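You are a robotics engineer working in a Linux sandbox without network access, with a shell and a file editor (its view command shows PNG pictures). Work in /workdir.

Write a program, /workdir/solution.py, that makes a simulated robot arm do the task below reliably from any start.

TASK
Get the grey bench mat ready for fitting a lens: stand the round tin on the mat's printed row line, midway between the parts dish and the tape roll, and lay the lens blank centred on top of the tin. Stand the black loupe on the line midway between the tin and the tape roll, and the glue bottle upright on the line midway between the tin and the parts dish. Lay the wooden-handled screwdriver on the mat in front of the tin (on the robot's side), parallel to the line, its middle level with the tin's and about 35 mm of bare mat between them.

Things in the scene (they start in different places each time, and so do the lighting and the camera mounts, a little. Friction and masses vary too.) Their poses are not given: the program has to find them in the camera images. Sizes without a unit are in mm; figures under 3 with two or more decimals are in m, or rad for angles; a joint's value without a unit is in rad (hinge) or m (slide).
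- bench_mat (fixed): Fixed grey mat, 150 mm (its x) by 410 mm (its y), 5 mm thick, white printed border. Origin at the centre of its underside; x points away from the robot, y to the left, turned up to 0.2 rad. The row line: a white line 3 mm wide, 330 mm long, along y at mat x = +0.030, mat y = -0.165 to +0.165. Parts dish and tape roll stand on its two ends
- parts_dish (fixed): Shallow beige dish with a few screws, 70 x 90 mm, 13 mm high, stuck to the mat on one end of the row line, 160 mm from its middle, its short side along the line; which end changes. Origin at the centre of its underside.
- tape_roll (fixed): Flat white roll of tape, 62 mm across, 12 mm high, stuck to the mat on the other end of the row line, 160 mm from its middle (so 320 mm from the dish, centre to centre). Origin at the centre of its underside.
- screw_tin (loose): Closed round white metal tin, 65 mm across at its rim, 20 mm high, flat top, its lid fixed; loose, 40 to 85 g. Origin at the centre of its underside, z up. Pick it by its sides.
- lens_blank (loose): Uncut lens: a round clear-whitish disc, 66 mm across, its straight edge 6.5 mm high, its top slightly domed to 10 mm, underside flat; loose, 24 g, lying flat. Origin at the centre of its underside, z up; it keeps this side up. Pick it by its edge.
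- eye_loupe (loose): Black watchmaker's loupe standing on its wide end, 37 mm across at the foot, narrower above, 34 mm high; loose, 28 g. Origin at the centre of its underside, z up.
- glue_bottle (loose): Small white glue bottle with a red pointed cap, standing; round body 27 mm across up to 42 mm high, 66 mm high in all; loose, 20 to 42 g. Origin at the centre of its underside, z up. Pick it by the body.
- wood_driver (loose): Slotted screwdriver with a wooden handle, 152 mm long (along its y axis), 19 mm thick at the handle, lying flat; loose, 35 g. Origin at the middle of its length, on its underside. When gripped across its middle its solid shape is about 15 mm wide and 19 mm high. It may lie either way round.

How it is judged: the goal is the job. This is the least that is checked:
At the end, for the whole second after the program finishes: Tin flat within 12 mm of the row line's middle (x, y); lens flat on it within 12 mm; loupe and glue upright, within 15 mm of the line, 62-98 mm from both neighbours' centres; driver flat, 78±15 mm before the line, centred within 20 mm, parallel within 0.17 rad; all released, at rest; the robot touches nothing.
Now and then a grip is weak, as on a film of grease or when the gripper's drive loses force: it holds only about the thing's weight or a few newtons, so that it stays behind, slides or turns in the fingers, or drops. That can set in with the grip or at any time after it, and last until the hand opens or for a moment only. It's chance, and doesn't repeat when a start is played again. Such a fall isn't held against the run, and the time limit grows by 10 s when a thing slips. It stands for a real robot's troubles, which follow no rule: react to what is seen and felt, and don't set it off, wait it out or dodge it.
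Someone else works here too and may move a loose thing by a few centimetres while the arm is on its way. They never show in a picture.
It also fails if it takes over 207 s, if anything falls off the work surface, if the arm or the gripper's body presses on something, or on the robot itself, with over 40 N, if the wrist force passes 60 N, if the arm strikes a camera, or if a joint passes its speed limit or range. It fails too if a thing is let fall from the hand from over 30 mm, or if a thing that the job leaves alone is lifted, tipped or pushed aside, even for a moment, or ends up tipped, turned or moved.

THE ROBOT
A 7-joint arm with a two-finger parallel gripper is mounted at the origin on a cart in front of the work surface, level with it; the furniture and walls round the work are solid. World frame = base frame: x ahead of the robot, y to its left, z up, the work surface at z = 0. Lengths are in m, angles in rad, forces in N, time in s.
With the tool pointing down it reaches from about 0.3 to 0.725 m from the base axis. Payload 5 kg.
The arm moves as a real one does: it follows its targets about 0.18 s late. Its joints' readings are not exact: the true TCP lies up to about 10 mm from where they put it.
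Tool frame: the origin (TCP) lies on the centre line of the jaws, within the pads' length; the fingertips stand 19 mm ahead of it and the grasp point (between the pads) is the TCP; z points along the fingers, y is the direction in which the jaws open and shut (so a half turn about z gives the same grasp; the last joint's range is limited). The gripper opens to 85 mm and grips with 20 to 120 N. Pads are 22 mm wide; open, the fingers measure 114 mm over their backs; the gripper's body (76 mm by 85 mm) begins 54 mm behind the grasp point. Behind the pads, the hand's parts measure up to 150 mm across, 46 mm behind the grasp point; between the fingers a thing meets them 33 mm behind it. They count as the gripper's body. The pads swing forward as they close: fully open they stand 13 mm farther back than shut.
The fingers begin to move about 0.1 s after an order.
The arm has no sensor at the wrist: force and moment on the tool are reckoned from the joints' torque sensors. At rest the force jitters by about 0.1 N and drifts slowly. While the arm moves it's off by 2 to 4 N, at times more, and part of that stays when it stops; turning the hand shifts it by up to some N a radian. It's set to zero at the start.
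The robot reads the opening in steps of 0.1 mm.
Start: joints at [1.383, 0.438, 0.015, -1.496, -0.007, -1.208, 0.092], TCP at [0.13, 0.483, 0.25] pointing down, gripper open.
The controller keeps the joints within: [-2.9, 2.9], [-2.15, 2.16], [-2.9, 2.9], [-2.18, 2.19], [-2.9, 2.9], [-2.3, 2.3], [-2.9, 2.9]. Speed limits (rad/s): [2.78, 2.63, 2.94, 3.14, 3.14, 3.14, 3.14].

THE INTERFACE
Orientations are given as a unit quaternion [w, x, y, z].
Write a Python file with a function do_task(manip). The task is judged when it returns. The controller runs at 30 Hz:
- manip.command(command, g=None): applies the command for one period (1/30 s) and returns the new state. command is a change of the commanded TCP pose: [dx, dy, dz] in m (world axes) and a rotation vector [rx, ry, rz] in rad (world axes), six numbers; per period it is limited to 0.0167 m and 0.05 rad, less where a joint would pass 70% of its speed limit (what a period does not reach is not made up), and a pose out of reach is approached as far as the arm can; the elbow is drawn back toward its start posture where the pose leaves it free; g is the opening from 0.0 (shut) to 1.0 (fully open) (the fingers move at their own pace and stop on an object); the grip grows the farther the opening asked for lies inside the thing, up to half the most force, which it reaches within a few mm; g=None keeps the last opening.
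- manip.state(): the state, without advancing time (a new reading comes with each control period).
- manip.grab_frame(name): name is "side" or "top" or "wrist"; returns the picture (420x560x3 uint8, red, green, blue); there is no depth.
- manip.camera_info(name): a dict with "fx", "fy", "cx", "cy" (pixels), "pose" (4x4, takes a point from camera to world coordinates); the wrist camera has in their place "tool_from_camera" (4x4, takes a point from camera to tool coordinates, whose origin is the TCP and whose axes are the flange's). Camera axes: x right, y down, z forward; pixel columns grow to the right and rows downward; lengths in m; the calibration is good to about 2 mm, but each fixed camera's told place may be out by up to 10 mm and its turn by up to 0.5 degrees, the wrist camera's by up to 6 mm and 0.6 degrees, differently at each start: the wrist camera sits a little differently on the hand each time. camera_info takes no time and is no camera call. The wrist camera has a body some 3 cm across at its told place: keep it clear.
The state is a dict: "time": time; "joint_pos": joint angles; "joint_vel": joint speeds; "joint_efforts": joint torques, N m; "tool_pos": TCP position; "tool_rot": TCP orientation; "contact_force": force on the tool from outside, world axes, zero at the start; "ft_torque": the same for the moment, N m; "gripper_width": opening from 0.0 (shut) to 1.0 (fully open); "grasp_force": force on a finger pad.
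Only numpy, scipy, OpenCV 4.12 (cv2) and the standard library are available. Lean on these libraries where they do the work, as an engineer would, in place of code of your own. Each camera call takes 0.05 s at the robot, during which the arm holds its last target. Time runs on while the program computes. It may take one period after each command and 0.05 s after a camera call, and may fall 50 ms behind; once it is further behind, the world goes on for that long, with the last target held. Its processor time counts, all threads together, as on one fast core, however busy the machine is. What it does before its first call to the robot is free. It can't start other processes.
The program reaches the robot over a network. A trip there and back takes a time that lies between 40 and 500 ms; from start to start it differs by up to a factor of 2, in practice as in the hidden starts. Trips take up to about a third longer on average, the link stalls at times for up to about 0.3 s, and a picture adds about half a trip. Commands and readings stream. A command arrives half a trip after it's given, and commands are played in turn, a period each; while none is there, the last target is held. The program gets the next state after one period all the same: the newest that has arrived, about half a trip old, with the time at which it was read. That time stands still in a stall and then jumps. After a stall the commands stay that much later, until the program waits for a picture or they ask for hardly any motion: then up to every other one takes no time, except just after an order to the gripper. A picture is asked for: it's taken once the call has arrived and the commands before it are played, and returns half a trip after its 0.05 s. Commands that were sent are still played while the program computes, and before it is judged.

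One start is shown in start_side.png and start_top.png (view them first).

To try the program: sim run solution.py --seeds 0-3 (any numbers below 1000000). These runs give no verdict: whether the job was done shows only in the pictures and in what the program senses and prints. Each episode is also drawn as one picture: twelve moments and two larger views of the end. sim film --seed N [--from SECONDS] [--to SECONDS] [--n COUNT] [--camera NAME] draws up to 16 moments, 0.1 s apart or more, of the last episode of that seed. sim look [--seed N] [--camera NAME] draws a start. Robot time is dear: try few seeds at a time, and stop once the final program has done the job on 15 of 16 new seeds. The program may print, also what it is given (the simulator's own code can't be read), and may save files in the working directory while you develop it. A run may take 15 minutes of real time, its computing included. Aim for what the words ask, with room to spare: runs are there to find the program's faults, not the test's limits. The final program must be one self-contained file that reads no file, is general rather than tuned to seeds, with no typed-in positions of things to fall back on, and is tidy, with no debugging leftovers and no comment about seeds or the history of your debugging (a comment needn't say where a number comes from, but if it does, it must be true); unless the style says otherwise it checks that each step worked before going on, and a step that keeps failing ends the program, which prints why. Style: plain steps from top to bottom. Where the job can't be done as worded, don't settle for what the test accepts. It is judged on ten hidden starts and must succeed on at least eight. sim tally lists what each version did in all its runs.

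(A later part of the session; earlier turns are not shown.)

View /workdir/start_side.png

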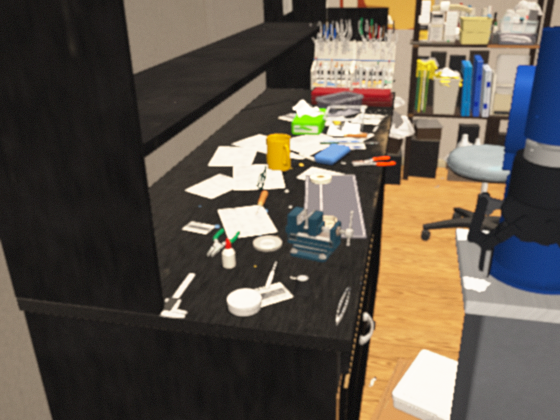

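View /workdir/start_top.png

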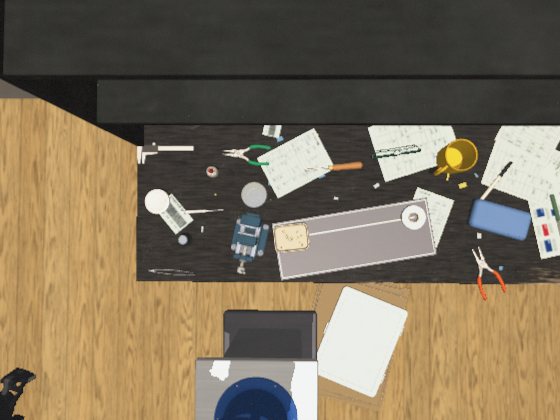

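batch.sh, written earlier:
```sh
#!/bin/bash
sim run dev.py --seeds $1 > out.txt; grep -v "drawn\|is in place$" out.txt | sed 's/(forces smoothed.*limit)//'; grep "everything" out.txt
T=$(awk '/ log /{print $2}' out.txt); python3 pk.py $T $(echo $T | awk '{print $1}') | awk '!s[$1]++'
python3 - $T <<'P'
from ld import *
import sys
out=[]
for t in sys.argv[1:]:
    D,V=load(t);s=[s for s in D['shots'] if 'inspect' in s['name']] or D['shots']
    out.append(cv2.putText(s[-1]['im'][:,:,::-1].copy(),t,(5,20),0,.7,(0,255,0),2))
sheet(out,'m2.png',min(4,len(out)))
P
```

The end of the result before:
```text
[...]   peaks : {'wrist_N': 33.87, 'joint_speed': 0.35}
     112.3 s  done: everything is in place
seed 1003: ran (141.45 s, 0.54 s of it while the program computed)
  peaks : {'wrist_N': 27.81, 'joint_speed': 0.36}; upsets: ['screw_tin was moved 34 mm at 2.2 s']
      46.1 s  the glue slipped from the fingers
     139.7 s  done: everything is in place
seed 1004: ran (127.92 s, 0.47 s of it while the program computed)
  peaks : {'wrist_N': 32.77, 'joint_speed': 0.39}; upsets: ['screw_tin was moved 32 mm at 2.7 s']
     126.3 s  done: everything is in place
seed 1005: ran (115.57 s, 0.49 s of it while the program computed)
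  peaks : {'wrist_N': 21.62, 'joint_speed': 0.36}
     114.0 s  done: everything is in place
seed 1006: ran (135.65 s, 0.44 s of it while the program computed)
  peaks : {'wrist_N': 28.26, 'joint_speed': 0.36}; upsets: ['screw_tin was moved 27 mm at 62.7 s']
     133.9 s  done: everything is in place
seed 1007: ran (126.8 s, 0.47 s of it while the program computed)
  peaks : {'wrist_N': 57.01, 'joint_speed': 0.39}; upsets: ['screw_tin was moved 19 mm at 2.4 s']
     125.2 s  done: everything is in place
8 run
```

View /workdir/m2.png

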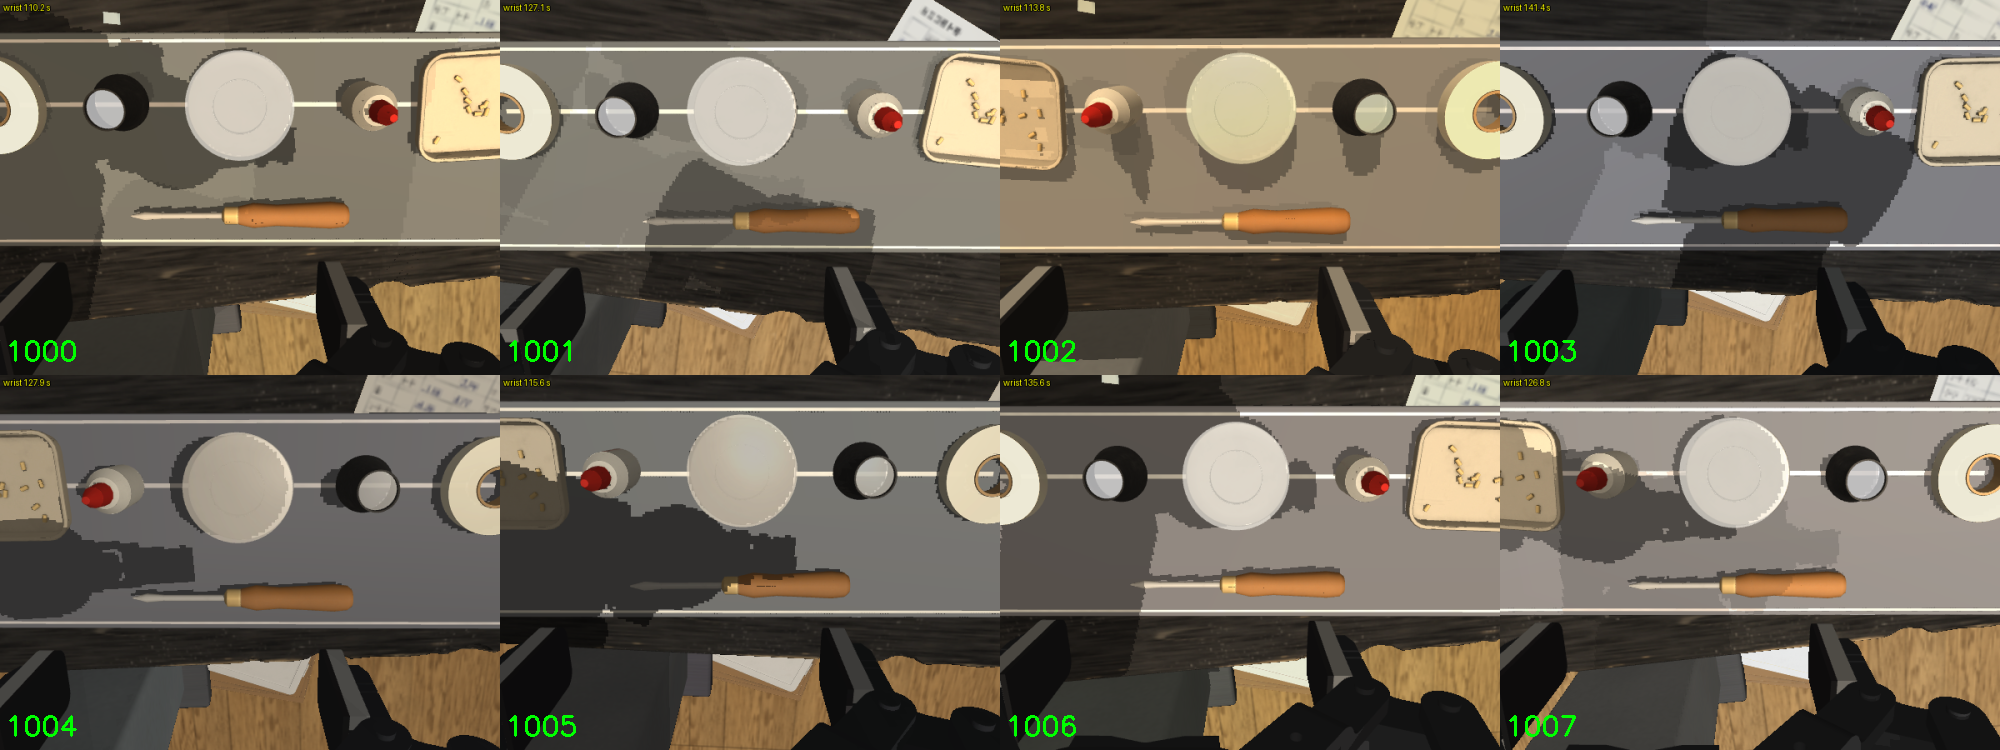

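```bash
cd /workdir; grep -A8 "seed 1007: " o1.txt; ./batch.sh 1007
```

```text
seed 1007: ran (126.8 s, 0.47 s of it while the program computed)
  peaks (forces smoothed over 0.04 s; joint_speed as a share of its limit): {'wrist_N': 57.01, 'joint_speed': 0.39}; upsets: ['screw_tin was moved 19 mm at 2.4 s']
  printed:
      36.6 s  the driver is in place
      55.8 s  the tin is in place
      78.5 s  the lens is in place
      98.7 s  the loupe is in place
     121.8 s  the glue is in place
     125.2 s  done: everything is in place
seed 1007: ran (132.55 s, 0.87 s of it while the program computed)
  peaks : {'wrist_N': 33.35, 'joint_speed': 0.39}; upsets: ['screw_tin was moved 19 mm at 2.4 s']
  printed:
      25.5 s  the driver slipped from the fingers
    log 458091
1 run
     130.9 s  done: everything is in place
458091 15.1s:33N:measu 22.8s:23N:lift 42.7s:34N:open 53.1s:14N:lift 61.9s:25N:open 72.3s:15N:run_u 75.5s:15N:lift 84.4s:35N:open 104.2s:21N:g 114.9s:21N:lift
```

```bash
cd /workdir && cat solution.py
```

```bash
cd /workdir && sim tally | tail -30; cat batch.sh; cat wrap.py; cat ends.py
```

```text
"""Lay out the bench mat for fitting a lens.

The top camera finds everything roughly. The wrist camera, calibrated on the fingertips, measures
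the mat and each thing from close by, in the arm's own (slightly wrong) coordinates. Things are
carried low and set down by touch, and every step is checked. Units: m, rad, N, s.
"""
from copy import copy
from dataclasses import dataclass

import cv2
import numpy as np
from scipy import ndimage
from scipy.optimize import least_squares
from scipy.spatial import KDTree
from scipy.spatial.transform import Rotation

cv2.setNumThreads(1)

# Furniture: the free part of the bench top ends in front of the shelf.
BENCH_LOW, BENCH_HIGH = np.array([0.38, -0.52]), np.array([0.76, 0.36])
SHELF_X = 0.70
VISE_HEIGHT = 0.08

# The mat, in its own frame.
MAT_HALF = np.array([0.075, 0.205])
MAT_THICK = 0.005
LINE_X = 0.030
LINE_END = 0.160
DRIVER_GAP = 0.0325 + 0.035 + 0.0095      # tin's radius, bare mat, half the handle
HANDLE_GRIP = 0.028                       # the driver is gripped this far from its middle, near its balance

# The hand and its motion.
PERIOD = 1 / 30
FULL_OPENING = 0.085
PAD_STIFFNESS = 18000                     # the opening reads less by the grip force over this
ACROSS = -np.pi / 2                       # yaw with the jaws along x and the camera on the right
HOVER = 0.12                              # TCP height at which the empty hand clears everything
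GATE = np.array([0.45, 0.15, 0.18, 0.0, 0.0])  # a pose on the way between the start and the bench
CARRY = 0.020                             # gap under a carried thing


@dataclass(eq=False)
class Thing:
    name: str
    width: float                # between the pads when they touch it
    height: float
    tip_height: float           # of the fingertips above its underside when gripped
    rings: tuple = ()           # (radius, height) circles that span its clearest part
    pos: np.ndarray = None      # where it was last seen: x, y and the z of its underside
    heading: float = 0.0        # the driver's direction from butt to blade
    goal: np.ndarray = None


def make_things():
    return (Thing("tin", 0.062, 0.020, 0.005, ((0.0327, 0.0175), (0.0315, 0.001))),
            Thing("lens", 0.0653, 0.010, 0.001, ((0.033, 0.0065), (0.033, 0.0))),
            Thing("loupe", 0.0352, 0.034, 0.005, ((0.0114, 0.030),)),
            Thing("glue", 0.0268, 0.066, 0.020, ((0.0061, 0.052), (0.0061, 0.040), (0.0018, 0.065))),
            Thing("driver", 0.0152, 0.019, 0.005))


class StepFailed(Exception):
    """A step that cannot be completed; it ends the program."""


def unit(angle):
    return np.stack([np.cos(angle), np.sin(angle)], -1)


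def at(xy, z):
    xy = np.asarray(xy, float)[..., :2]
    return np.concatenate([xy, np.broadcast_to(z, xy.shape[:-1])[..., None]], -1)


def apart(a, b):
    return np.linalg.norm(np.asarray(a)[..., :2] - np.asarray(b)[..., :2], axis=-1)


def half_turn(angle):
    """The same direction without its sense, within +-pi/2."""
    return (angle + np.pi / 2) % np.pi - np.pi / 2


def on_mat(mat, x, y):
    """World point on top of the mat, whose pose is (x, y, z of its top, yaw)."""
    x, y = np.broadcast_arrays(x, y)
    return at(mat[:2] + x[..., None] * unit(mat[3]) + y[..., None] * unit(mat[3] + np.pi / 2), mat[2])


def tip_ahead(opening):
    """How far the fingertips stand ahead of the TCP; they swing on an arc."""
    return 0.019 - 0.0572 + np.sqrt(0.0575 ** 2 - (opening / 2 - 0.0055) ** 2)


def grip_height(thing):
    """Height of the TCP above the underside of the thing it holds."""
    return thing.tip_height + tip_ahead(thing.width)


def clear_opening(thing):
    return min(thing.width + 0.028, FULL_OPENING)


def footprint(thing):
    """The thing's centre line seen from above, from its middle."""
    along = np.linspace(-0.07, 0.07, 15) if thing.name == "driver" else np.zeros(1)
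    return along[:, None] * unit(thing.heading)


# ---------------------------------------------------------------- seeing

class View:
    """A picture with the pose of the camera that took it."""

    def __init__(self, image, info, pose):
        self.image, self.pose = image, np.array(pose)
        self.focal = np.array([info["fx"], info["fy"]])
        self.centre = np.array([info["cx"], info["cy"]])
        grey = cv2.cvtColor(image, cv2.COLOR_RGB2GRAY).astype(np.float32)
        self.shade = np.log(cv2.GaussianBlur(grey, (0, 0), 0.7) + 15)

    def project(self, points):
        local = (points - self.pose[:3, 3]) @ self.pose[:3, :3]
        return local[..., :2] / local[..., 2:] * self.focal + self.centre

    def flatten(self, layer, z, step, near=None, reach=None):
        """Resample a layer on the level plane z, over the bench or its part round a point."""
        low, high = BENCH_LOW, BENCH_HIGH
        if near is not None:
            low, high = np.maximum(low, near[:2] - reach), np.minimum(high, near[:2] + reach)
        grid = np.stack(np.meshgrid(*map(np.arange, low, high, (step, step)), indexing="ij"), -1)
        pixels = self.project(at(grid, z)).astype(np.float32)
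        border = cv2.BORDER_CONSTANT if layer is self.image else cv2.BORDER_REPLICATE
        return cv2.remap(layer, pixels, None, cv2.INTER_LINEAR, borderMode=border), grid

    def balance_white(self):
        """Take out the light's tint, going by the brightest things on the bench."""
        colours = self.flatten(self.image, 0.0, 0.005)[0].reshape(-1, 3)
        white = np.median(colours[colours.min(1) >= np.percentile(colours.min(1), 85)], axis=0)
        self.image = np.clip(self.image * (white.mean() / white), 0, 255).astype(np.uint8)

    def redness(self):
        """The same view with red as bright, in light and shadow alike."""
        red, green, _ = cv2.split(cv2.GaussianBlur(self.image.astype(np.float32), (0, 0), 0.7))
        view = copy(self)
        view.shade = (red - green) / (red + 20)
        return view

    def colour(self, xy, z, radius):
        flat, grid = self.flatten(self.image, z, 0.002, xy, radius)
        return np.median(flat[apart(grid, xy) < radius], axis=0)

    def hsv(self, points):
        colours = cv2.remap(self.image, self.project(points)[None].astype(np.float32), None, cv2.INTER_LINEAR)
        return cv2.cvtColor(colours.astype(np.float32), cv2.COLOR_RGB2HSV)[0]

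    def blobs(self, hues, saturation, z, step, near=None, reach=None):
        """The points on the plane z of each patch of one colour, the largest first."""
        flat, grid = self.flatten(self.image, z, step, near, reach)
        hue, sat, value = cv2.split(cv2.cvtColor(flat.astype(np.float32), cv2.COLOR_RGB2HSV))
        mask = ((hue - hues[0]) % 360 < hues[1] - hues[0]) & (sat > saturation) & (value > 35)
        labels, count = ndimage.label(ndimage.binary_opening(mask))
        sizes = np.bincount(labels.ravel(), minlength=count + 1)[1:]
        return [grid[labels == i + 1] for i in np.argsort(-sizes)[:12]]


def slopes(shade):
    """Brightness gradients, scaled so that all clear edges count alike."""
    gradient = np.dstack(np.gradient(cv2.GaussianBlur(shade, (0, 0), 1.0)))
    return gradient / (np.linalg.norm(gradient, axis=2, keepdims=True) + 0.06)


def match_shape(flat_slopes, shape):
    """How well the outline of a bright shape fits at each place, from -1 to 1."""
    template = np.dstack(np.gradient(cv2.GaussianBlur(shape.astype(np.float32), (0, 0), 0.8)))
    template /= np.linalg.norm(template, axis=2).sum()
    return sum(cv2.filter2D(flat_slopes[..., i], -1, template[..., i], borderType=cv2.BORDER_CONSTANT)
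               for i in range(2))


def find_discs(view, radius, z, step, near=None, reach=None):
    """(score, xy) of bright discs on the plane z, the best first."""
    flat, grid = view.flatten(view.shade, z, step, near, reach)
    cells = np.arange(-int(radius / step) - 4, int(radius / step) + 5)
    disc = np.clip(radius / step - np.hypot(*np.meshgrid(cells, cells)) + 0.5, 0, 1)
    score = match_shape(slopes(flat), disc)
    peaks = (score == ndimage.maximum_filter(score, int(radius / step))) & (score > 0.1)
    return sorted(zip(score[peaks], grid[peaks]), key=lambda peak: -peak[0])


def find_edges(view, pixels, normals, reach):
    """Along each normal, the offset to the steepest fall in brightness, and whether there is one."""
    offsets = np.arange(-reach, reach + 0.1, 0.25)
    rays = (pixels[:, None] + offsets[:, None] * normals[:, None]).astype(np.float32)
    fall = -np.gradient(cv2.remap(view.shade, rays, None, cv2.INTER_CUBIC), offsets, axis=1)
    fall = ndimage.gaussian_filter1d(fall, 2, axis=1)
    inside = np.all((rays > 2) & (rays < np.array(view.shade.shape[::-1]) - 3), axis=(1, 2))
    return offsets[fall.argmax(1)], inside & (fall.max(1) > 0.015), inside


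def fit_outline(view, outline, guess, spread, reaches=(10, 5, 3)):
    """Fit outline(view, params) -> (pixels, outward normals) to the edges in the view.

    Returns the parameters and the share of the outline in view that lies on an edge.
    """
    params = guess = np.array(guess, float)
    for reach in reaches:
        pixels, normals = outline(view, params)
        offsets, found, inside = find_edges(view, pixels, normals, reach)
        edges = pixels + offsets[:, None] * normals

        def misfit(p):
            return ((outline(view, p)[0] - edges) * normals).sum(1)[found]

        params = least_squares(lambda p: np.r_[misfit(p), (p - guess) / spread], params, loss="cauchy",
                               f_scale=reach / 5, x_scale=spread, max_nfev=12).x
    return params, (np.abs(misfit(params)) < 1.2).sum() / max(inside.sum(), 20)


def straight_edges(view, points, outward):
    """Pixels and normals of points on edges; outward is a small step to the dark side."""
    pixels = view.project(points)
    along = view.project(points + np.cross(outward, [0, 0, 1])) - pixels
    normals = along[:, ::-1] * [1, -1] / np.linalg.norm(along, axis=1, keepdims=True)
    side = np.sign(((view.project(points + outward) - pixels) * normals).sum(1, keepdims=True))
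    return pixels, normals * side


def mat_outline(view, mat):
    """The mat's four sides and both edges of the row line."""
    across, along, line = np.linspace(-0.07, 0.07, 30), np.linspace(-0.2, 0.2, 60), np.linspace(-0.11, 0.11, 30)
    points, outward = [], []
    for side in (-1, 1):
        for x, y, step in ((side * MAT_HALF[0], along, (side, 0)), (across, side * MAT_HALF[1], (0, side)),
                           (LINE_X + side * 0.0015, line, (side, 0))):
            points.append(on_mat(mat, x, y))
            outward.append(on_mat(mat, x + 1e-3 * step[0], y + 1e-3 * step[1]) - points[-1])
    return straight_edges(view, np.vstack(points), np.vstack(outward))


def round_outline(rings):
    """The outline of a round thing as a function of the centre of its underside."""
    circle = unit(np.linspace(0, 2 * np.pi, 120, endpoint=False))
    shape = np.vstack([at(radius * circle, z) for radius, z in rings])
    normals = circle[::2]

    def outline(view, pos):
        pixels = view.project(pos + shape)
        return pixels[(normals @ pixels.T).argmax(1)], normals

    return outline


def calibrate_on_fingers(image, info):
    """Correct the wrist camera's place on the hand from a picture of the open fingers over the mat."""
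    mount = np.array(info["tool_from_camera"])
    view = View(image, info, mount)
    view.shade = -view.shade
    z = tip_ahead(FULL_OPENING)
    points, outward = [], []
    for side in (-1, 1):
        points += [(x, side * FULL_OPENING / 2, z) for x in np.linspace(-0.006, 0.007, 10)]
        outward += [(0, -side * 0.0006, 0)] * 10
        points += [(0.011, side * y, z) for y in np.linspace(0.0430, 0.0440, 6)]
        outward += [(0.0007, 0, 0)] * 6
    points, outward = np.array(points), np.array(outward)

    # Shadows have edges too, so every possible shift is tried before the fine fit.
    shifts = np.mgrid[-14:15, -12:13, -12:13].reshape(3, -1).T * 0.0008
    pad, mat = (cv2.remap(view.shade, view.project(points + step - shifts[:, None]).astype(np.float32), None,
                          cv2.INTER_LINEAR) for step in (-outward, outward))
    rough = shifts[np.argmax((np.minimum(pad - mat, 0.5) + 0.5 * pad).mean(1))]
    shift, quality = fit_outline(view, lambda view, shift: straight_edges(view, points - shift, outward),
                                 rough, np.full(3, 0.01), (4, 3))
    mount[:3, 3] += shift
    return mount, quality


def find_mat(view):
    """The mat's pose in a view of the whole bench."""
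    step = 0.0025
    flat, grid = view.flatten(view.shade, MAT_THICK, step)
    flat_slopes = slopes(flat)
    cells = np.stack(np.meshgrid(np.arange(-52, 53), np.arange(-94, 95), indexing="ij"), -1) * step
    best = (-1.0, None)
    for yaw in np.arange(-0.24, 0.25, 0.02):
        inset = np.minimum(MAT_HALF[0] - np.abs(cells @ unit(yaw)), MAT_HALF[1] - np.abs(cells @ unit(yaw + np.pi / 2)))
        score = match_shape(flat_slopes, np.clip(inset / step + 0.5, 0, 1))
        if score.max() > best[0]:
            best = (score.max(), np.r_[grid.reshape(-1, 2)[score.argmax()], MAT_THICK, yaw])
    mat, quality = fit_outline(view, mat_outline, best[1], np.array([0.01, 0.01, 1e-4, 0.05]), (3, 2))
    if quality < 0.5:
        raise StepFailed("the mat is not to be seen")
    return mat


def find_driver(view, base, step, near=None, reach=None):
    """The middle of the driver's length and its heading, from the wooden handle and its brass ferrule."""
    z = base + 0.0095
    for points in view.blobs((12, 36), 0.40, z, step, near, reach):
        if len(points) * step ** 2 < 6e-4:
            break
        centre = points.mean(0)
        axes = np.linalg.svd(points - centre, full_matrices=False)[2]
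        along, across = axes @ (points - centre).T
        if not (0.060 < np.ptp(along) < 0.105 and 0.011 < np.ptp(across) < 0.028):
            continue

        def brass(end):
            places = centre + np.outer(end + np.sign(end) * np.arange(-0.007, 0.009, 0.001), axes[0])
            return np.sum((view.hsv(at(places, z))[:, :2] > handle_colour * [1, 0.5] + [6, 0]).all(1))

        handle_colour = np.median(view.hsv(at(points[::5], z)), axis=0)[:2]
        sense = 1 if brass(along.max()) >= brass(along.min()) else -1
        direction = sense * axes[0]
        butt = centre + direction * np.percentile(sense * along, 0.5)
        return at(butt + 0.076 * direction, base), np.arctan2(direction[1], direction[0])
    return None


def dark_rim(view, centre):
    """How much a spot looks like the loupe's glass: even, and darker all the way round it."""
    centres = centre[:2] + np.mgrid[-3:4, -3:4].reshape(2, -1).T * 0.001
    rays = unit(np.arange(16) * np.pi / 8)[:, None] * np.array([2, 5, 8, 11.5, 13, 14.5, 16])[:, None] * 0.001
    pixels = view.project(at(centres[:, None, None] + rays, centre[2])).astype(np.float32)
    colours = cv2.remap(view.image, pixels.reshape(len(centres), -1, 2), None, cv2.INTER_LINEAR)
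< truncated lines 327-632 >
....glue, self.tin, self.lens, self.loupe):
            self.spot(view, thing)

    def measure_mat(self):
        """Calibrate the wrist camera, then measure the mat with it and lay out the goals."""
        arm, rough = self.arm, self.mat
        spread, reaches = np.array([0.02, 0.02, 0.01, 0.05]), (40, 20, 8, 3)
        yaw = rough[3] + ACROSS

        def look_at(x, y, z):
            arm.follow([np.r_[on_mat(rough, x, y)[:2], z, yaw, 0]])
            return arm.look(), arm.tool()

        arm.follow([GATE, np.r_[on_mat(rough, 0, 0.14)[:2], HOVER + 0.01, yaw, 0]], 0.4)
        shots = [look_at(0, 0.14, HOVER + 0.01), look_at(0, -0.13, HOVER + 0.01), look_at(0, 0, 0.045)]
        arm.mount, quality = calibrate_on_fingers(shots[2][0].image, arm.wrist)
        if quality < 0.6:
            raise StepFailed("the fingertips are not to be made out")
        views = [View(view.image, arm.wrist, tool @ arm.mount) for view, tool in shots]
        ends, qualities = zip(*[fit_outline(view, mat_outline, rough, spread, reaches) for view in views[:2]])
        if min(qualities) < 0.4 or apart(*ends) > 0.015:
            raise StepFailed("the wrist camera's pictures of the mat do not agree")
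        self.mat = mat = np.mean(ends, axis=0)
        left, right = (round_edge(view, on_mat(pose, LINE_X, end * LINE_END) + [0, 0, 0.012], 0.031)
                       for view, pose, end in zip(views, ends, (1, -1)))
        if abs(left - right) < 0.1:
            raise StepFailed("the tape roll is not to be told from the dish")
        self.tape_end = 1 if left > right else -1

        touch = mat[2] + tip_ahead(FULL_OPENING)
        arm.follow([arm.height(touch + 0.007)], 0.06)
        contact = arm.creep_down(touch - 0.010)
        if contact is None:
            raise StepFailed("the fingers do not find the mat")
        mat[2] = contact - tip_ahead(FULL_OPENING)
        arm.follow([arm.height(mat[2] + HOVER)], 0.2)

        self.top_error = mat[:2] - rough[:2]
        for thing in self.things:
            thing.pos = at(thing.pos[:2] + self.top_error, mat[2] - MAT_THICK)
        self.lens_home = self.lens.pos.copy()
        self.tin.goal = on_mat(mat, LINE_X, 0.0)
        self.lens.goal = self.tin.goal + [0, 0, self.tin.height]
        self.loupe.goal = on_mat(mat, LINE_X, self.tape_end * LINE_END / 2)
        self.glue.goal = on_mat(mat, LINE_X, -self.tape_end * LINE_END / 2)
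        self.driver.goal = on_mat(mat, LINE_X - DRIVER_GAP, 0.0)

    def measure(self, view, thing, near, reach):
        """A thing's position and heading in a wrist picture, within reach of a place, or None."""
        base = self.ground(near)
        if thing is self.driver:
            found = find_driver(view, base, 0.001, near, reach + 0.08)
            return found and find_driver(view, self.ground(found[0]), 0.001, found[0], 0.09)
        options = []
        for xy in candidates(view, thing, base, 0.001, near, reach + thing.width / 2 + 0.005)[:4]:
            if apart(xy, near) < reach and not self.taken(xy, thing):
                options.append(at(xy, self.ground(xy)))
        if thing is self.lens and apart(near, self.tin.pos) < 0.04:
            top = self.ground(self.tin.pos) + self.tin.height
            options += [at(xy, top) for xy in candidates(view, thing, top, 0.001, self.tin.pos, 0.07)[:1]]
        # Of the bottle only the cap stands out against the mat, and it is too small to show its distance.
        edges, spread = (view.redness(), [0.005, 0.005, 1e-5]) if thing is self.glue else (view, [0.005, 0.005, 0.002])
        camera, ring_z = view.pose[:3, 3], thing.rings[0][1]
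        best = (-np.inf, None)
        for guess in options:
            pos, quality = fit_outline(edges, round_outline(thing.rings), guess, spread)
            # The height that its size suggests tells the tin from the lens, and a stack from a bare tin.
            misfit = abs(pos[2] + 0.002 - guess[2]) / (0.018 if thing is self.loupe else 0.007)
            score = quality - 0.15 * misfit - 2 * apart(pos, near)
            if quality > 0.5 and misfit < 1 and score > best[0]:
                ray = pos + [0, 0, ring_z] - camera
                best = (score, (at(camera + ray * (guess[2] + ring_z - camera[2]) / ray[2], guess[2]), 0.0))
        return best[1]

    def observe(self, thing, steady=True):
        """Update the place of a thing, and of others in plain view. Returns whether it was seen."""
        view = self.arm.look(steady)
        found = self.measure(view, thing, thing.pos, 0.09)
        if found:
            thing.pos, thing.heading = found
        for other in (self.tin, self.lens, self.loupe, self.glue):
            in_view = np.all(np.abs(view.project(other.pos) - view.centre) < 0.8 * view.centre)
            if other is not thing and in_view and apart(other.pos, other.goal) > 0.03:
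                other.pos = (self.measure(view, other, other.pos, 0.045) or [other.pos])[0]
        return found is not None

    def hover(self, pose):
        """Take the empty hand up and over to a pose."""
        arm, z = self.arm, self.mat[2] + HOVER
        arm.follow([arm.height(max(z, arm.pose[2])), np.r_[pose[:2], z, pose[3:]]])

    def locate(self, thing):
        """Look for a thing from above where it was last seen; failing that, from the top camera."""
        self.arm.asked = clear_opening(thing)
        for retry in (False, True):
            if retry:
                self.say(f"searching the bench for the {thing.name}")
                self.arm.follow([self.arm.height(0.14), GATE, np.r_[self.arm.home[:3], 0, 0]], 0.4)
                self.arm.settle()
                self.spot(self.arm.look_from_top(), thing)
                self.arm.follow([GATE], 0.4)
            self.hover(self.grasp_pose(thing))
            if self.observe(thing, steady=False) or self.observe(thing):
                return
        raise StepFailed(f"the {thing.name} is not to be found standing the right way up")

    # -- handling things

    def grasp_pose(self, thing):
        """Where the hand grips a thing; near the shelf it leans away to keep the wrist clear."""
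        tcp = thing.pos + [0, 0, grip_height(thing)]
        if thing is self.driver:
            tcp[:2] -= HANDLE_GRIP * unit(thing.heading)
            yaw, room = half_turn(thing.heading + 1.0) - 1.0, 0.06
        else:
            yaw, room = self.relief(thing).best_yaw(tcp, clear_opening(thing)), 0.042
        lean = np.clip((tcp[0] + room - SHELF_X) / 0.25, 0, 0.25)
        tcp[2] += lean * thing.width / 2
        return np.r_[tcp, yaw, lean]

    def pick(self, thing):
        """Come down on a thing, look again from just above it, and pinch it. Returns whether it is held."""
        arm = self.arm
        arm.asked = clear_opening(thing)
        for _ in range(4):
            pose = self.grasp_pose(thing)
            if apart(pose, arm.pose) > 0.015 or abs(pose[3] - arm.pose[3]) > 0.2:
                self.hover(pose)
            above = thing.pos[2] + thing.height + tip_ahead(arm.asked) + 0.015
            arm.follow([np.r_[pose[:2], above, pose[3:]]], 0.15)
            expected = thing.pos
            if not self.observe(thing):
                return False
            if apart(thing.pos, expected) < 0.008:
                break
            self.say(f"the {thing.name} has moved")
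        else:
            return False

        # The lens is so thin that the fingertips first feel for the bench beside it.
        pose[:3] = self.grasp_pose(thing)[:3]
        fingers = tip_ahead(arm.asked) + (arm.asked / 2 + 0.007) * np.sin(pose[4])
        feel = thing is self.lens and not self.stacked()
        start = thing.pos[2] + fingers + 0.004 if feel else pose[2]
        arm.follow([np.r_[pose[:2], above, pose[3:]], np.r_[pose[:2], start, pose[3:]]], 0.06)
        contact = arm.creep_down(start - 0.012 if feel else start)
        if contact is not None:
            if abs(contact - fingers - thing.pos[2]) > 0.008:
                self.say(f"the fingers met something beside the {thing.name}")
                return False
            thing.pos[2] = contact - fingers
            arm.run_up(thing.pos[2] + grip_height(thing))
            arm.settle()
        elif feel:
            return False
        if arm.pinch(thing.width):
            return True
        self.say(f"no grip on the {thing.name}")
        return False

    def carry(self, thing, end):
        """Carry the held thing low to a pose. Returns whether it is still held."""
        arm = self.arm
        rim = thing.width / 2 * unit(np.arange(12) * np.pi / 6)
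        spine = footprint(thing) + (HANDLE_GRIP * unit(thing.heading) if thing is self.driver else 0)
        load = at(np.vstack([rim, spine]), -grip_height(thing))
        route = self.relief(thing).route(arm.pose, end, thing.width, load)
        return arm.follow([route[0]], 0.08, arm.empty) and arm.follow(route, 0.18, arm.empty)

    def sag(self, view, thing):
        """How far the held thing has slid down, from how it shows between the fingers; nan if unclear."""
        if thing in (self.driver, self.lens):
            return 0.002
        held = self.arm.tool()[:3, 3] - [0, 0, grip_height(thing)]
        to_camera = unit(self.arm.pose[3])
        if thing is self.tin:
            pos, quality = fit_outline(view, round_outline(thing.rings), held, [1e-4, 1e-4, 0.02], (25, 10, 3))
            return max(held[2] - pos[2] + 3 * (pos - held)[:2] @ to_camera, 0) if quality > 0.3 else np.nan
        places = candidates(view, thing, held[2], 0.001, held, thing.width / 2 + 0.03)
        if not places or apart(places[0], held) > 0.025:
            return np.nan
        return max(1.6 * (places[0] - held[:2]) @ to_camera, 0)

    def lift(self, thing):
        """Lift the pinched thing a little and grip it tight. If it does not hold, let it down again."""
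        arm = self.arm
        level = arm.pose[2]
        arm.follow([arm.height(level + CARRY)], 0.08)
        arm.wait(2, lambda: arm.state["tool_pos"][2] > level + 0.003)
        arm.asked -= 0.007
        arm.wait(0.2)
        sag = self.sag(arm.look(steady=False), thing)
        if arm.state["grasp_force"] > 20 and not sag > 0.012:
            return True
        if not arm.empty():
            arm.follow([arm.height(level + min(CARRY, sag + 0.003))], 0.05)
            arm.settle()
        return False

    def place(self, thing, goal):
        """Carry the held thing to the goal and set it down by touch. Returns whether it got there."""
        arm = self.arm
        tcp = goal + [0, 0, grip_height(thing)]
        hang = arm.pose[4] * thing.width      # a thing picked with a leaning hand hangs lower
        if thing is self.driver:
            turn = half_turn(self.mat[3] + np.pi / 2 - thing.heading)
            if abs(arm.pose[3] + turn) > 2.1:
                turn -= np.pi * np.sign(arm.pose[3] + turn)
            yaw = arm.pose[3] + turn
            tcp[:2] -= HANDLE_GRIP * unit(thing.heading + turn)
        else:
            turn, yaw = 0.0, self.relief(thing).best_yaw(tcp, clear_opening(thing))
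        over = np.r_[tcp + [0, 0, CARRY + hang], yaw, 0]

        on_tin = goal is self.lens.goal
        if not self.carry(thing, over - np.r_[0.05 * on_tin * unit(yaw), 0, 0, 0]):
            return False
        thing.heading += turn
        view = arm.look(steady=on_tin)
        sag = np.fmin(self.sag(view, thing), min(thing.height, 0.042) - thing.tip_height)
        if on_tin:
            seen = (self.measure(view, self.tin, self.tin.pos, 0.06) or [self.tin.pos])[0]
            if apart(seen, self.tin.pos) > 0.008:
                self.say("the tin has moved; the lens goes back")
                self.tin.pos = seen
                return self.place(thing, self.lens_home)
            tcp[:2] = seen[:2]
            arm.follow([np.r_[tcp[:2], arm.pose[2], yaw, 0]], 0.1, arm.empty)
        start = min(tcp[2] + hang + sag + 0.0045, arm.pose[2])
        if arm.empty() or not arm.follow([arm.height(start)], 0.06, arm.empty):
            return False
        arm.creep_down(tcp[2] - 0.007, holding=True)
        thing.pos = goal.copy()
        return True

    def error(self, thing):
        """How far a thing is from its goal; from 1 upwards it is moved again."""
        if thing is self.lens:
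            return apart(thing.pos, self.tin.pos) / 0.008 if self.stacked() else np.inf
        if thing is self.driver:
            skew = half_turn(thing.heading - self.mat[3] - np.pi / 2)
            return max(apart(thing.pos, thing.goal) / 0.009, abs(skew) / 0.09)
        return apart(thing.pos, thing.goal) / 0.007

    def move(self, thing, goal):
        """One try at picking a located thing up and setting it down at the goal."""
        arm = self.arm
        if self.pick(thing) and not (self.lift(thing) and self.place(thing, goal)):
            self.say(f"the {thing.name} slipped from the fingers")
            thing.pos = at(arm.state["tool_pos"], self.ground(arm.state["tool_pos"]))
        arm.open(clear_opening(thing))
        arm.follow([arm.height(self.mat[2] + HOVER)], 0.2)
        if not self.observe(thing, steady=False):
            self.locate(thing)

    def put(self, thing):
        """Bring a thing to its goal, trying again until a picture shows it there."""
        if thing is self.tin and self.stacked():
            self.locate(self.lens)
            self.move(self.lens, self.lens_home)
        self.locate(thing)
        for _ in range(6):
            if self.error(thing) < 1:
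                self.say(f"the {thing.name} is in place")
                return
            if thing is self.lens and self.error(self.tin) >= 1:
                self.put(self.tin)
                self.locate(thing)
            self.move(thing, thing.goal)
        raise StepFailed(f"the {thing.name} will not stay in its place")

    def inspect(self):
        """Look over the whole mat and return the things that are no longer where they were put."""
        self.arm.asked = FULL_OPENING
        self.arm.follow([np.r_[on_mat(self.mat, -0.015, 0.015)[:2], 0.17, self.mat[3], 0]])
        view = self.arm.look()
        moved = []
        for thing in (self.driver, self.loupe, self.glue, self.lens):
            found = self.measure(view, thing, thing.pos, 0.05)
            if not found or apart(found[0], thing.goal) > 0.011:
                moved.append(thing)
        return moved


def do_task(manip):
    job = Job(manip)
    try:
        job.survey()
        job.measure_mat()
        # Things nearest the mat go first, which clears the way for the rest; the lens follows the tin.
        for thing in sorted(job.things, key=lambda t: max(t.pos[1], job.tin.pos[1]) if t is job.lens else t.pos[1]):
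            job.put(thing)
        for thing in job.inspect():
            job.say(f"looking at the {thing.name} again")
            job.put(thing)
        job.say("done: everything is in place")
    except StepFailed as reason:
        job.say(f"stopped: {reason}")
```

```text
versions 1-4: 4 runs
version 5, dev.py: 3 runs, on seeds 0-2; peak wrist force 75 N, highest fall 0 mm
version 6, dev.py: 1 runs, on seeds 0; peak wrist force 48 N, highest fall 1 mm
version 7, dev.py: 4 runs, on seeds 1-4; peak wrist force 58 N, highest fall 0 mm
version 8, dev.py: 4 runs, on seeds 1,5-7; peak wrist force 42 N, highest fall 0 mm
version 9, dev.py: 6 runs, on seeds 7,14,23-24,32,51; peak wrist force 46 N, highest fall 1 mm
version 10, dev1.py: 1 runs, on seeds 5; peak wrist force 22 N, highest fall 12 mm
version 11, dev2.py: 1 runs, on seeds 6; peak wrist force 33 N, highest fall 12 mm
version 12, dev1.py: 1 runs, on seeds 23; peak wrist force 32 N, highest fall 0 mm
version 13, dev2.py: 1 runs, on seeds 32; peak wrist force 39 N, highest fall 26 mm
version 14, dev1.py: 1 runs, on seeds 2; peak wrist force 35 N, highest fall 1 mm
version 15, solution.py as it stands: 8 runs, on seeds 1000-1007; peak wrist force 57 N, highest fall 2 mm
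version 16, dev.py: 1 runs, on seeds 1007; peak wrist force 33 N, highest fall 0 mm
#!/bin/bash
sim run dev.py --seeds $1 > out.txt; grep -v "drawn\|is in place$" out.txt | sed 's/(forces smoothed.*limit)//'; grep "everything" out.txt
T=$(awk '/ log /{print $2}' out.txt); python3 pk.py $T $(echo $T | awk '{print $1}') | awk '!s[$1]++'
python3 - $T <<'P'
from ld import *
import sys
out=[]
for t in sys.argv[1:]:
    D,V=load(t);s=[s for s in D['shots'] if 'inspect' in s['name']] or D['shots']
    out.append(cv2.putText(s[-1]['im'][:,:,::-1].copy(),t,(5,20),0,.7,(0,255,0),2))
sheet(out,'m2.png',min(4,len(out)))
P

# ---- development recorder
import pickle as _pk, os as _os, sys as _sys
_task=do_task
class _Rec:
    def __init__(s,m): s.m=m;s.log=[];s.shots=[];s.job=None;s.ev=[]
    def state(s): return s.m.state()
    def camera_info(s,n): return s.m.camera_info(n)
    def command(s,c,g=None):
        st=s.m.command(c,g);f=_sys._getframe(2)
        s.log.append(dict(st,g=g,cmd=s.job.arm.pose.copy(),tag=f.f_code.co_name+'<'+f.f_back.f_code.co_name))
        if s.shots and s.shots[-1]['st'] is None: s.shots[-1]['st']=st
        return st
    def grab_frame(s,n):
        im=s.m.grab_frame(n);f=_sys._getframe(2)
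        s.shots.append(dict(cam=n,im=im,st=None,name=f"{len(s.shots)} {s.m.state()['time']:.0f}s {f.f_code.co_name}<{f.f_back.f_code.co_name}"));return im
def _trace(cls,name):
    f=getattr(cls,name)
    def g(self,*a,**k):
        r=f(self,*a,**k)
        sh=lambda x:x.name if isinstance(x,Thing) else np.round(x,4).tolist() if isinstance(x,(np.ndarray,float)) else [sh(y) for y in x] if isinstance(x,(tuple,list)) else '' if isinstance(x,View) else x
        _R.ev.append(f"{_R.m.state()['time']:6.1f} #{len(_R.shots)-1} {name} {sh(a)} -> {sh(r)}");return r
    setattr(cls,name,g)
for _c,_n in ((Job,'measure'),(Job,'sag'),(Arm,'creep_down'),(Arm,'pinch'),(Arm,'run_up'),(Job,'error'),(Job,'say')): _trace(_c,_n)
_init=Job.__init__
def _i(self,m): _init(self,m);m.job=self
Job.__init__=_i
def do_task(m):
    global _R
    _R=r=_Rec(m);info={n:m.camera_info(n) for n in ('top','side','wrist')}
    try: _task(r)
    finally:
        tag='%06d'%(int(abs(info['top']['pose'][0][3])*1e9)%1000000)
        _pk.dump(dict(info=info,log=r.log,shots=r.shots,ev=r.ev,mat=r.job.mat,mount=r.job.arm.mount,tape=r.job.tape_end),open(f'd/r{tag}.pk','wb'));print('log',tag)
import sys,cv2,re
from sheet import sheet
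out=[]
for sd,f in re.findall(r'seed (\d+) drawn, picture: (\S+)',open(sys.argv[1]).read()):
    im=cv2.imread(f)[675:,:600];out.append(cv2.putText(cv2.resize(im,(500,375),interpolation=cv2.INTER_AREA),sd,(5,360),0,.9,(0,255,0),2))
sheet(out,'m2.png')
```

```bash
cd /workdir && sed -n 325,635p solution.py
```

```bash
cd /workdir && cat pk.py tr.py rep.py; ls -t d | head -20; cat o.txt | tail -30
```

```text
    pixels = view.project(at(centres[:, None, None] + rays, centre[2])).astype(np.float32)
    colours = cv2.remap(view.image, pixels.reshape(len(centres), -1, 2), None, cv2.INTER_LINEAR)
    shade = np.log(colours.min(2) + 15.0).reshape(pixels.shape[:3])
    glass, rim = shade[..., :3], shade[..., 3:].min(2)
    return (np.clip((glass.mean((1, 2))[:, None] - rim) / 0.15, -1, 1).mean(1) - 5 * glass.std((1, 2))).max()


def round_edge(view, centre, radius):
    """How much a circle looks like the rim of an even disc, whichever side of it is the brighter."""
    spokes = unit(np.arange(40) * np.pi / 20)
    radii = radius + np.array([-0.0045, -0.003, 0.003])
    pixels = view.project(at(centre[:2] + radii[:, None, None] * spokes, centre[2])).astype(np.float32)
    face, inner, outer = cv2.remap(view.shade, pixels, None, cv2.INTER_LINEAR)
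    return np.minimum(np.abs(outer - inner) / 0.12, 1).mean() - 2 * face.std()


def candidates(view, thing, base, step, near=None, reach=None):
    """Places where a round thing may stand, the likeliest first."""
    if thing.name == "glue":
        caps = view.blobs((-20, 14), 0.36, base + 0.051, step, near, reach)
        return [cap.mean(0) for cap in caps if len(cap) * step ** 2 > 2e-5 and np.ptp(cap, axis=0).max() < 0.035]
    radius, z = thing.rings[0]
    discs = find_discs(view, radius, base + z, step, near, reach)[:30]
    if thing.name == "loupe":
        discs.sort(key=lambda disc: -disc[0] - dark_rim(view, at(disc[1], base + z)))
    else:
        discs.sort(key=lambda disc: -disc[0] - round_edge(view, at(disc[1], base + z), radius))
    colours = [view.colour(xy, base + z, 0.7 * radius) for _, xy in discs[:8]]
    return [xy for (_, xy), colour in zip(discs, colours) if colour.min() > 0.6 * colour.max()]


# ---------------------------------------------------------------- moving

def orientation(pose):
    """Pose is (x, y, z, yaw, lean): the hand points down, leaning its top towards the robot."""
    return Rotation.from_euler("xzy", [np.pi, pose[3], -pose[4]])


class Arm:
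    """Streams poses to the controller and keeps track of the one commanded."""

    def __init__(self, manip):
        self.manip = manip
        self.state = manip.state()
        self.wrist = manip.camera_info("wrist")
        self.mount = np.array(self.wrist["tool_from_camera"])
        self.pose = self.home = self.read_pose()
        self.asked = FULL_OPENING

    @property
    def opening(self):
        return self.state["gripper_width"] * FULL_OPENING

    def tool(self):
        frame = np.eye(4)
        frame[:3, :3] = Rotation.from_quat(self.state["tool_rot"], scalar_first=True).as_matrix()
        frame[:3, 3] = self.state["tool_pos"]
        return frame

    def read_pose(self):
        x_axis, _, z_axis, pos = self.tool()[:3].T
        return np.r_[pos, np.arctan2(x_axis[1], x_axis[0]), np.arcsin(z_axis[0])]

    def step(self, pose):
        turn = (orientation(pose) * orientation(self.pose).inv()).as_rotvec()
        self.state = self.manip.command(np.r_[pose[:3] - self.pose[:3], turn], self.asked / FULL_OPENING)
        self.pose = np.array(pose)

    def wait(self, seconds, until=lambda: False):
        for _ in range(round(seconds / PERIOD)):
            self.step(self.pose)
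            if until():
                return True
        return False

    def follow(self, poses, speed=0.3, stop=lambda: False):
        """Move smoothly through the poses. Returns False if stop() cut the move short."""
        path = np.vstack([self.pose, poses])
        legs = np.diff(path, axis=0)
        durations = np.maximum(np.linalg.norm(legs[:, :3], axis=1) / speed, np.linalg.norm(legs[:, 3:], axis=1) / 1.2)
        times = np.r_[0, np.cumsum(durations + 1e-6)]
        ramp = 2 * int(np.clip(times[-1] / PERIOD / 2, 2, 6)) + 1
        ticks = np.arange(-(ramp // 2) - 1, times[-1] / PERIOD + ramp // 2 + 3) * PERIOD
        samples = np.column_stack([np.interp(ticks, times, column) for column in path.T])
        for size in (ramp, 5):
            samples = ndimage.uniform_filter1d(samples, size, axis=0, mode="nearest")
        for pose in samples:
            self.step(pose)
            if stop():
                return False
        return True

    def height(self, z):
        return np.r_[self.pose[:2], z, self.pose[3:]]

    def settle(self):
        """Wait for the arm to stand still; make up for any part of a move that was left out."""
        track = {}

        def arrived():
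            now, pose = self.state["time"], self.read_pose()
            track[now] = pose[:3]
            recent = [pos for time, pos in track.items() if time > now - 0.11]
            return len(recent) > 2 and np.ptp(recent, axis=0).max() < 0.001 and self.lag() < 0.003

        for _ in range(2):
            if self.wait(2, arrived) or self.lag() < 0.012:
                return
            wanted, self.pose = self.pose, self.read_pose()
            self.follow([wanted], 0.05)
        raise StepFailed(f"the arm cannot get to {np.round(self.pose[:3], 3)}")

    def lag(self):
        """How far the hand is from the commanded pose; a turn counts at the camera's distance."""
        return np.linalg.norm((self.read_pose() - self.pose) * [1, 1, 1, 0.15, 0.15])

    def look(self, steady=True):
        """A wrist picture; one that need not be exact is taken without waiting for the arm to report."""
        if steady:
            self.settle()
        else:
            self.wait(0.2)
        image = self.manip.grab_frame("wrist")
        self.step(self.pose)
        return View(image, self.wrist, self.tool() @ self.mount)

    def look_from_top(self):
        info = self.manip.camera_info("top")
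        view = View(self.manip.grab_frame("top"), info, info["pose"])
        view.balance_white()
        return view

    def run_up(self, z):
        """Come down to a height from well above: friction in the joints swallows short moves."""
        self.follow([self.height(max(z, self.pose[2]) + 0.018)], 0.08)
        self.follow([self.height(z)], 0.06)

    def creep_down(self, lowest, holding=False):
        """Lower the hand until it feels contact and return that height, or None at the lowest height.

        The arm is stiff and its readings are late, so the command never leads them by much.
        """
        lead, retreat = (0.0019, 0.001) if holding else (0.0015, 0.007)
        rest = self.state["contact_force"][2]
        progress = (self.state["time"], np.inf)
        for _ in range(round(25 / PERIOD)):
            now, z, force = self.state["time"], self.state["tool_pos"][2], self.state["contact_force"][2]
            pad_touches = not holding and self.state["grasp_force"] > 0.15
            if pad_touches or force - rest > (4.5 if z < self.pose[2] + 0.003 else 8):
                self.step(self.height(z + retreat))
                return z
            if z < lowest + 0.0015:
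                return None
            rest += 0.03 * (force - rest)
            if abs(z - progress[1]) > 0.0002:
                progress = (now, z)
            elif now > progress[0] + 1.8:
                self.run_up(self.pose[2])
                progress = (self.state["time"], np.inf)
            self.step(self.height(max(self.pose[2] - 0.006 * PERIOD, min(z - lead, self.pose[2]), lowest - 0.001)))
        raise StepFailed("the hand will not go down")

    def open(self, opening):
        self.asked = min(opening, FULL_OPENING)
        if not self.wait(3, lambda: abs(self.opening - self.asked) < 0.002):
            raise StepFailed("the fingers will not open")

    def pinch(self, width):
        """Close lightly on a thing: the pads swing forward and would press it hard onto the bench."""
        self.asked = min(self.asked, width + 0.008)
        for _ in range(round(5 / PERIOD)):
            if self.state["grasp_force"] > 2:
                self.asked = self.opening + self.state["grasp_force"] / PAD_STIFFNESS - 0.0012
                return abs(self.opening - width) < 0.005
            if self.opening < width - 0.006:
                break
            self.asked = max(self.asked - 0.025 * PERIOD, min(self.opening, width) - 0.0015)
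            self.step(self.pose)
        return False

    def empty(self):
        return self.opening < self.asked + 0.001 and self.state["grasp_force"] < 10


def hand_points(opening, yaw):
    """The corners of the fingers, knuckles, body and camera, from the TCP, for each yaw."""
    half = opening / 2
    parts = [(0.011, half + 0.008, -tip_ahead(opening)), (0.011, half + 0.015, 0.0),
             (0.018, half + 0.024, 0.025), (0.020, max(half + 0.033, 0.063), 0.044), (0.038, 0.043, 0.052)]
    points = [(sx * x, sy * y, z) for x, y, z in parts for sx in (-1, 1) for sy in (-1, 1)]
    points = np.array(points + [(0.038, 0, 0.052), (-0.038, 0, 0.052), (0.095, -0.02, 0.10)])
    yaw = np.asarray(yaw)[..., None]
    return at(points[:, :1] * unit(yaw) + points[:, 1:2] * unit(yaw + np.pi / 2), points[:, 2])


class Relief:
    """A height map of what stands on the bench, with steep skirts for a margin."""

    STEP = 0.005
    CORNER = BENCH_LOW - 0.15

    def __init__(self, obstacles):
        axes = map(np.arange, self.CORNER, BENCH_HIGH + 0.15, (self.STEP, self.STEP))
        grid = np.stack(np.meshgrid(*axes, indexing="ij"), -1)
        self.heights = np.full(grid.shape[:2], -0.05)
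        for points, radius, top in obstacles:
            distance = KDTree(np.atleast_2d(points)[:, :2]).query(grid, distance_upper_bound=radius + 0.05)[0]
            self.heights = np.maximum(self.heights, top - 4 * np.maximum(distance - radius - 0.006, 0))

    def lowest(self, xy, points):
        """The lowest height at which a TCP over xy keeps all its points clear."""
        cells = np.rint((xy[..., None, :2] + points[..., :2] - self.CORNER) / self.STEP).astype(int)
        cells = np.clip(cells, 0, np.array(self.heights.shape) - 1)
        return (self.heights[cells[..., 0], cells[..., 1]] - points[..., 2]).max(-1)

    def best_yaw(self, tcp, opening):
        """The yaw with room for the hand round a TCP position that is nearest to ACROSS."""
        yaws = ACROSS + np.arange(-2, 19) * np.pi / 16
        points = hand_points(opening, yaws)
        squeeze = np.maximum(self.lowest(tcp, points) - tcp[2], -0.005)
        under_shelf = np.maximum(tcp[0] + points[:, -1, 0] - SHELF_X, 0)
        return yaws[np.argmin(squeeze + 0.2 * under_shelf + 0.004 * np.abs(yaws - ACROSS))]

    def route(self, start, end, opening, load):
        """Poses from start to end that keep low: round what stands in the way rather than over it."""
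        u = np.linspace(0, 1, 60)[:, None]
        straight = start + u * (end - start)
        sideways = unit(np.arctan2(*(end - start)[1::-1]) + np.pi / 2)
        bends = np.linspace(-0.5, 0.5, 15) * min(apart(start, end), 0.6)
        swerves = np.array([3 * u * (1 - u) * (a * (1 - u) + b * u) for a in bends for b in bends])
        xy = straight[:, :2] + swerves * sideways
        points = np.concatenate([hand_points(opening, straight[:, 3]), np.broadcast_to(load, (len(u), *load.shape))], 1)
        z = np.maximum(self.lowest(xy, points) + 0.010, straight[:, 2])
        outside = np.maximum(np.maximum(BENCH_LOW[0] + 0.05 - xy[..., 0], xy[..., 0] - SHELF_X + 0.07), 0)
        outside += np.maximum(xy[..., 1] - BENCH_HIGH[1] + 0.08, 0)
        lengths = np.linalg.norm(np.gradient(xy, axis=1), axis=2)
        best = np.argmin((lengths * (1 + 60 * (z - straight[:, 2]) + 300 * outside)).sum(1))
        travel = np.cumsum(lengths[best])
        ramps = z[best] - 1.5 * np.maximum(np.abs(travel[:, None] - travel) - 0.02, 0)
        return np.column_stack([xy[best], ramps.max(1), straight[:, 3:]])


# ---------------------------------------------------------------- the job

class Job:
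    def __init__(self, manip):
        self.arm = Arm(manip)
        self.things = self.tin, self.lens, self.loupe, self.glue, self.driver = make_things()
        self.mat = self.tape_end = self.vise = self.lens_home = None
        self.top_error = np.zeros(2)

    def say(self, text):
        print(f"{self.arm.state['time']:6.1f} s  {text}")

    def ground(self, xy):
        """Height of the mat or the bench at a place."""
        offset = xy[:2] - self.mat[:2]
        inside = np.abs([offset @ unit(self.mat[3]), offset @ unit(self.mat[3] + np.pi / 2)]) < MAT_HALF + 0.01
        return self.mat[2] - (0 if inside.all() else MAT_THICK)

    def row_end(self, end):
        return on_mat(self.mat, LINE_X, end * LINE_END)

    def stacked(self):
        return apart(self.lens.pos, self.tin.pos) < 0.03 and self.lens.pos[2] > self.tin.pos[2] + 0.01

    def taken(self, xy, thing):
        """Whether a place is known to hold something other than this thing."""
        others = [other.pos for other in self.things if other is not thing and other.pos is not None]
        return any(apart(xy, other) < 0.022 for other in others + [self.row_end(1), self.row_end(-1)])

    def relief(self, moving):
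        obstacles = [(self.vise + self.top_error, 0.003, self.mat[2] + VISE_HEIGHT - MAT_THICK),
                     (self.row_end(self.tape_end), 0.031, self.mat[2] + 0.012),
                     (self.row_end(-self.tape_end), 0.052, self.mat[2] + 0.013)]
        for thing in self.things:
            if thing is not moving:
                obstacles.append((thing.pos[:2] + footprint(thing), thing.width / 2, thing.pos[2] + thing.height))
        return Relief(obstacles)

    # -- finding things

    def spot(self, view, thing):
        """Find a thing roughly in a picture from the top camera."""
        if thing is self.driver:
            found = find_driver(view, 0.0, 0.002)
            if found:
                thing.heading = found[1]
            places = [found[0][:2]] if found else []
        else:
            places = candidates(view, thing, 0.0, 0.002)
        places = [xy for xy in places if not self.taken(xy + self.top_error, thing)
                  and apart(self.vise, xy).min() > 0.015]
        if thing is self.tin and self.lens.pos is None:
            places = sorted(places[:2], key=lambda xy: -view.colour(xy, thing.height, 0.025).sum())
        if not places:
            raise StepFailed(f"the {thing.name} is not to be seen")
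        thing.pos = at(places[0] + self.top_error, self.ground(places[0] + self.top_error))

    def survey(self):
        """Find the mat, the vise and the loose things from the top."""
        view = self.arm.look_from_top()
        self.mat = find_mat(view)
        patches = view.blobs((172, 214), 0.22, 0.04, 0.003)
        if not patches:
            raise StepFailed("the vise is not to be seen")
        self.vise = np.vstack([p for p in patches if apart(p.mean(0), patches[0].mean(0)) < 0.1])
        for thing in (self.driver, self.glue, self.tin, self.lens, self.loupe):
            self.spot(view, thing)

    def measure_mat(self):
```

```text
import pickle,sys,numpy as np,itertools
for t in sys.argv[1:]:
    L=pickle.load(open(f'd/r{t}.pk','rb'))['log'];F=np.array([l['contact_force'] for l in L]);T=np.array([l['time'] for l in L])
    from scipy.ndimage import median_filter,maximum_filter1d
    d=np.linalg.norm(F-median_filter(F,(121,1)),axis=1);k=np.where((d==maximum_filter1d(d,61))&(d>12))[0]
    print(t,' '.join(f"{T[i]:.1f}s:{d[i]:.0f}N:{L[i]['tag'].split('<')[1][:5]}" for i in k))
    tt={}
    for a,b in zip(L,L[1:]): tt[b['tag']]=tt.get(b['tag'],0)+b['time']-a['time']
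    if len(sys.argv)==2: print({k:round(v,1) for k,v in tt.items()})
import pickle,sys,numpy as np
D=pickle.load(open(f'd/r{sys.argv[1]}.pk','rb'));a,b=map(float,sys.argv[2:4]);k=int(sys.argv[4]) if len(sys.argv)>4 else 2
for l in [l for l in D['log'] if a<l['time']<b][::k]:
    print(f"{l['time']:.2f} cmd {np.round(l['cmd'][:3]*1e3,1)} pos {np.round(l['tool_pos']*1e3,1)} F {np.round(l['contact_force'],1)} g {l['g']*85:.1f} w {l['gripper_width']*85:.1f} gf {l['grasp_force']:.1f} {l['tag']}")
import pickle,sys,cv2,numpy as np
from sheet import sheet
D=pickle.load(open(f'd/r{sys.argv[1]}.pk','rb'))
print('\n'.join(D['ev']));print(D['mat'],D['mount'][:3,3]-D['info']['wrist']['tool_from_camera'][:3,3])
S=D['shots']
if len(sys.argv)>2: S=S[int(sys.argv[2]):int(sys.argv[3])]
f=.6 if len(S)>12 else .9
sheet([cv2.putText(cv2.resize(s['im'][:,:,::-1],None,fx=f,fy=f,interpolation=cv2.INTER_AREA),s['name'],(5,15),0,.5,(0,255,0),1) for s in S],n=6 if len(S)>12 else 4)
r458091.pk
r952503.pk
r646758.pk
r173002.pk
r871456.pk
r860148.pk
r481808.pk
r019069.pk
r088382.pk
r488355.pk
r174011.pk
r184368.pk
r737374.pk
r344887.pk
top_89.png
top_88.png
top_87.png
top_86.png
top_85.png
top_84.png
cat: o.txt: No such file or directory
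```

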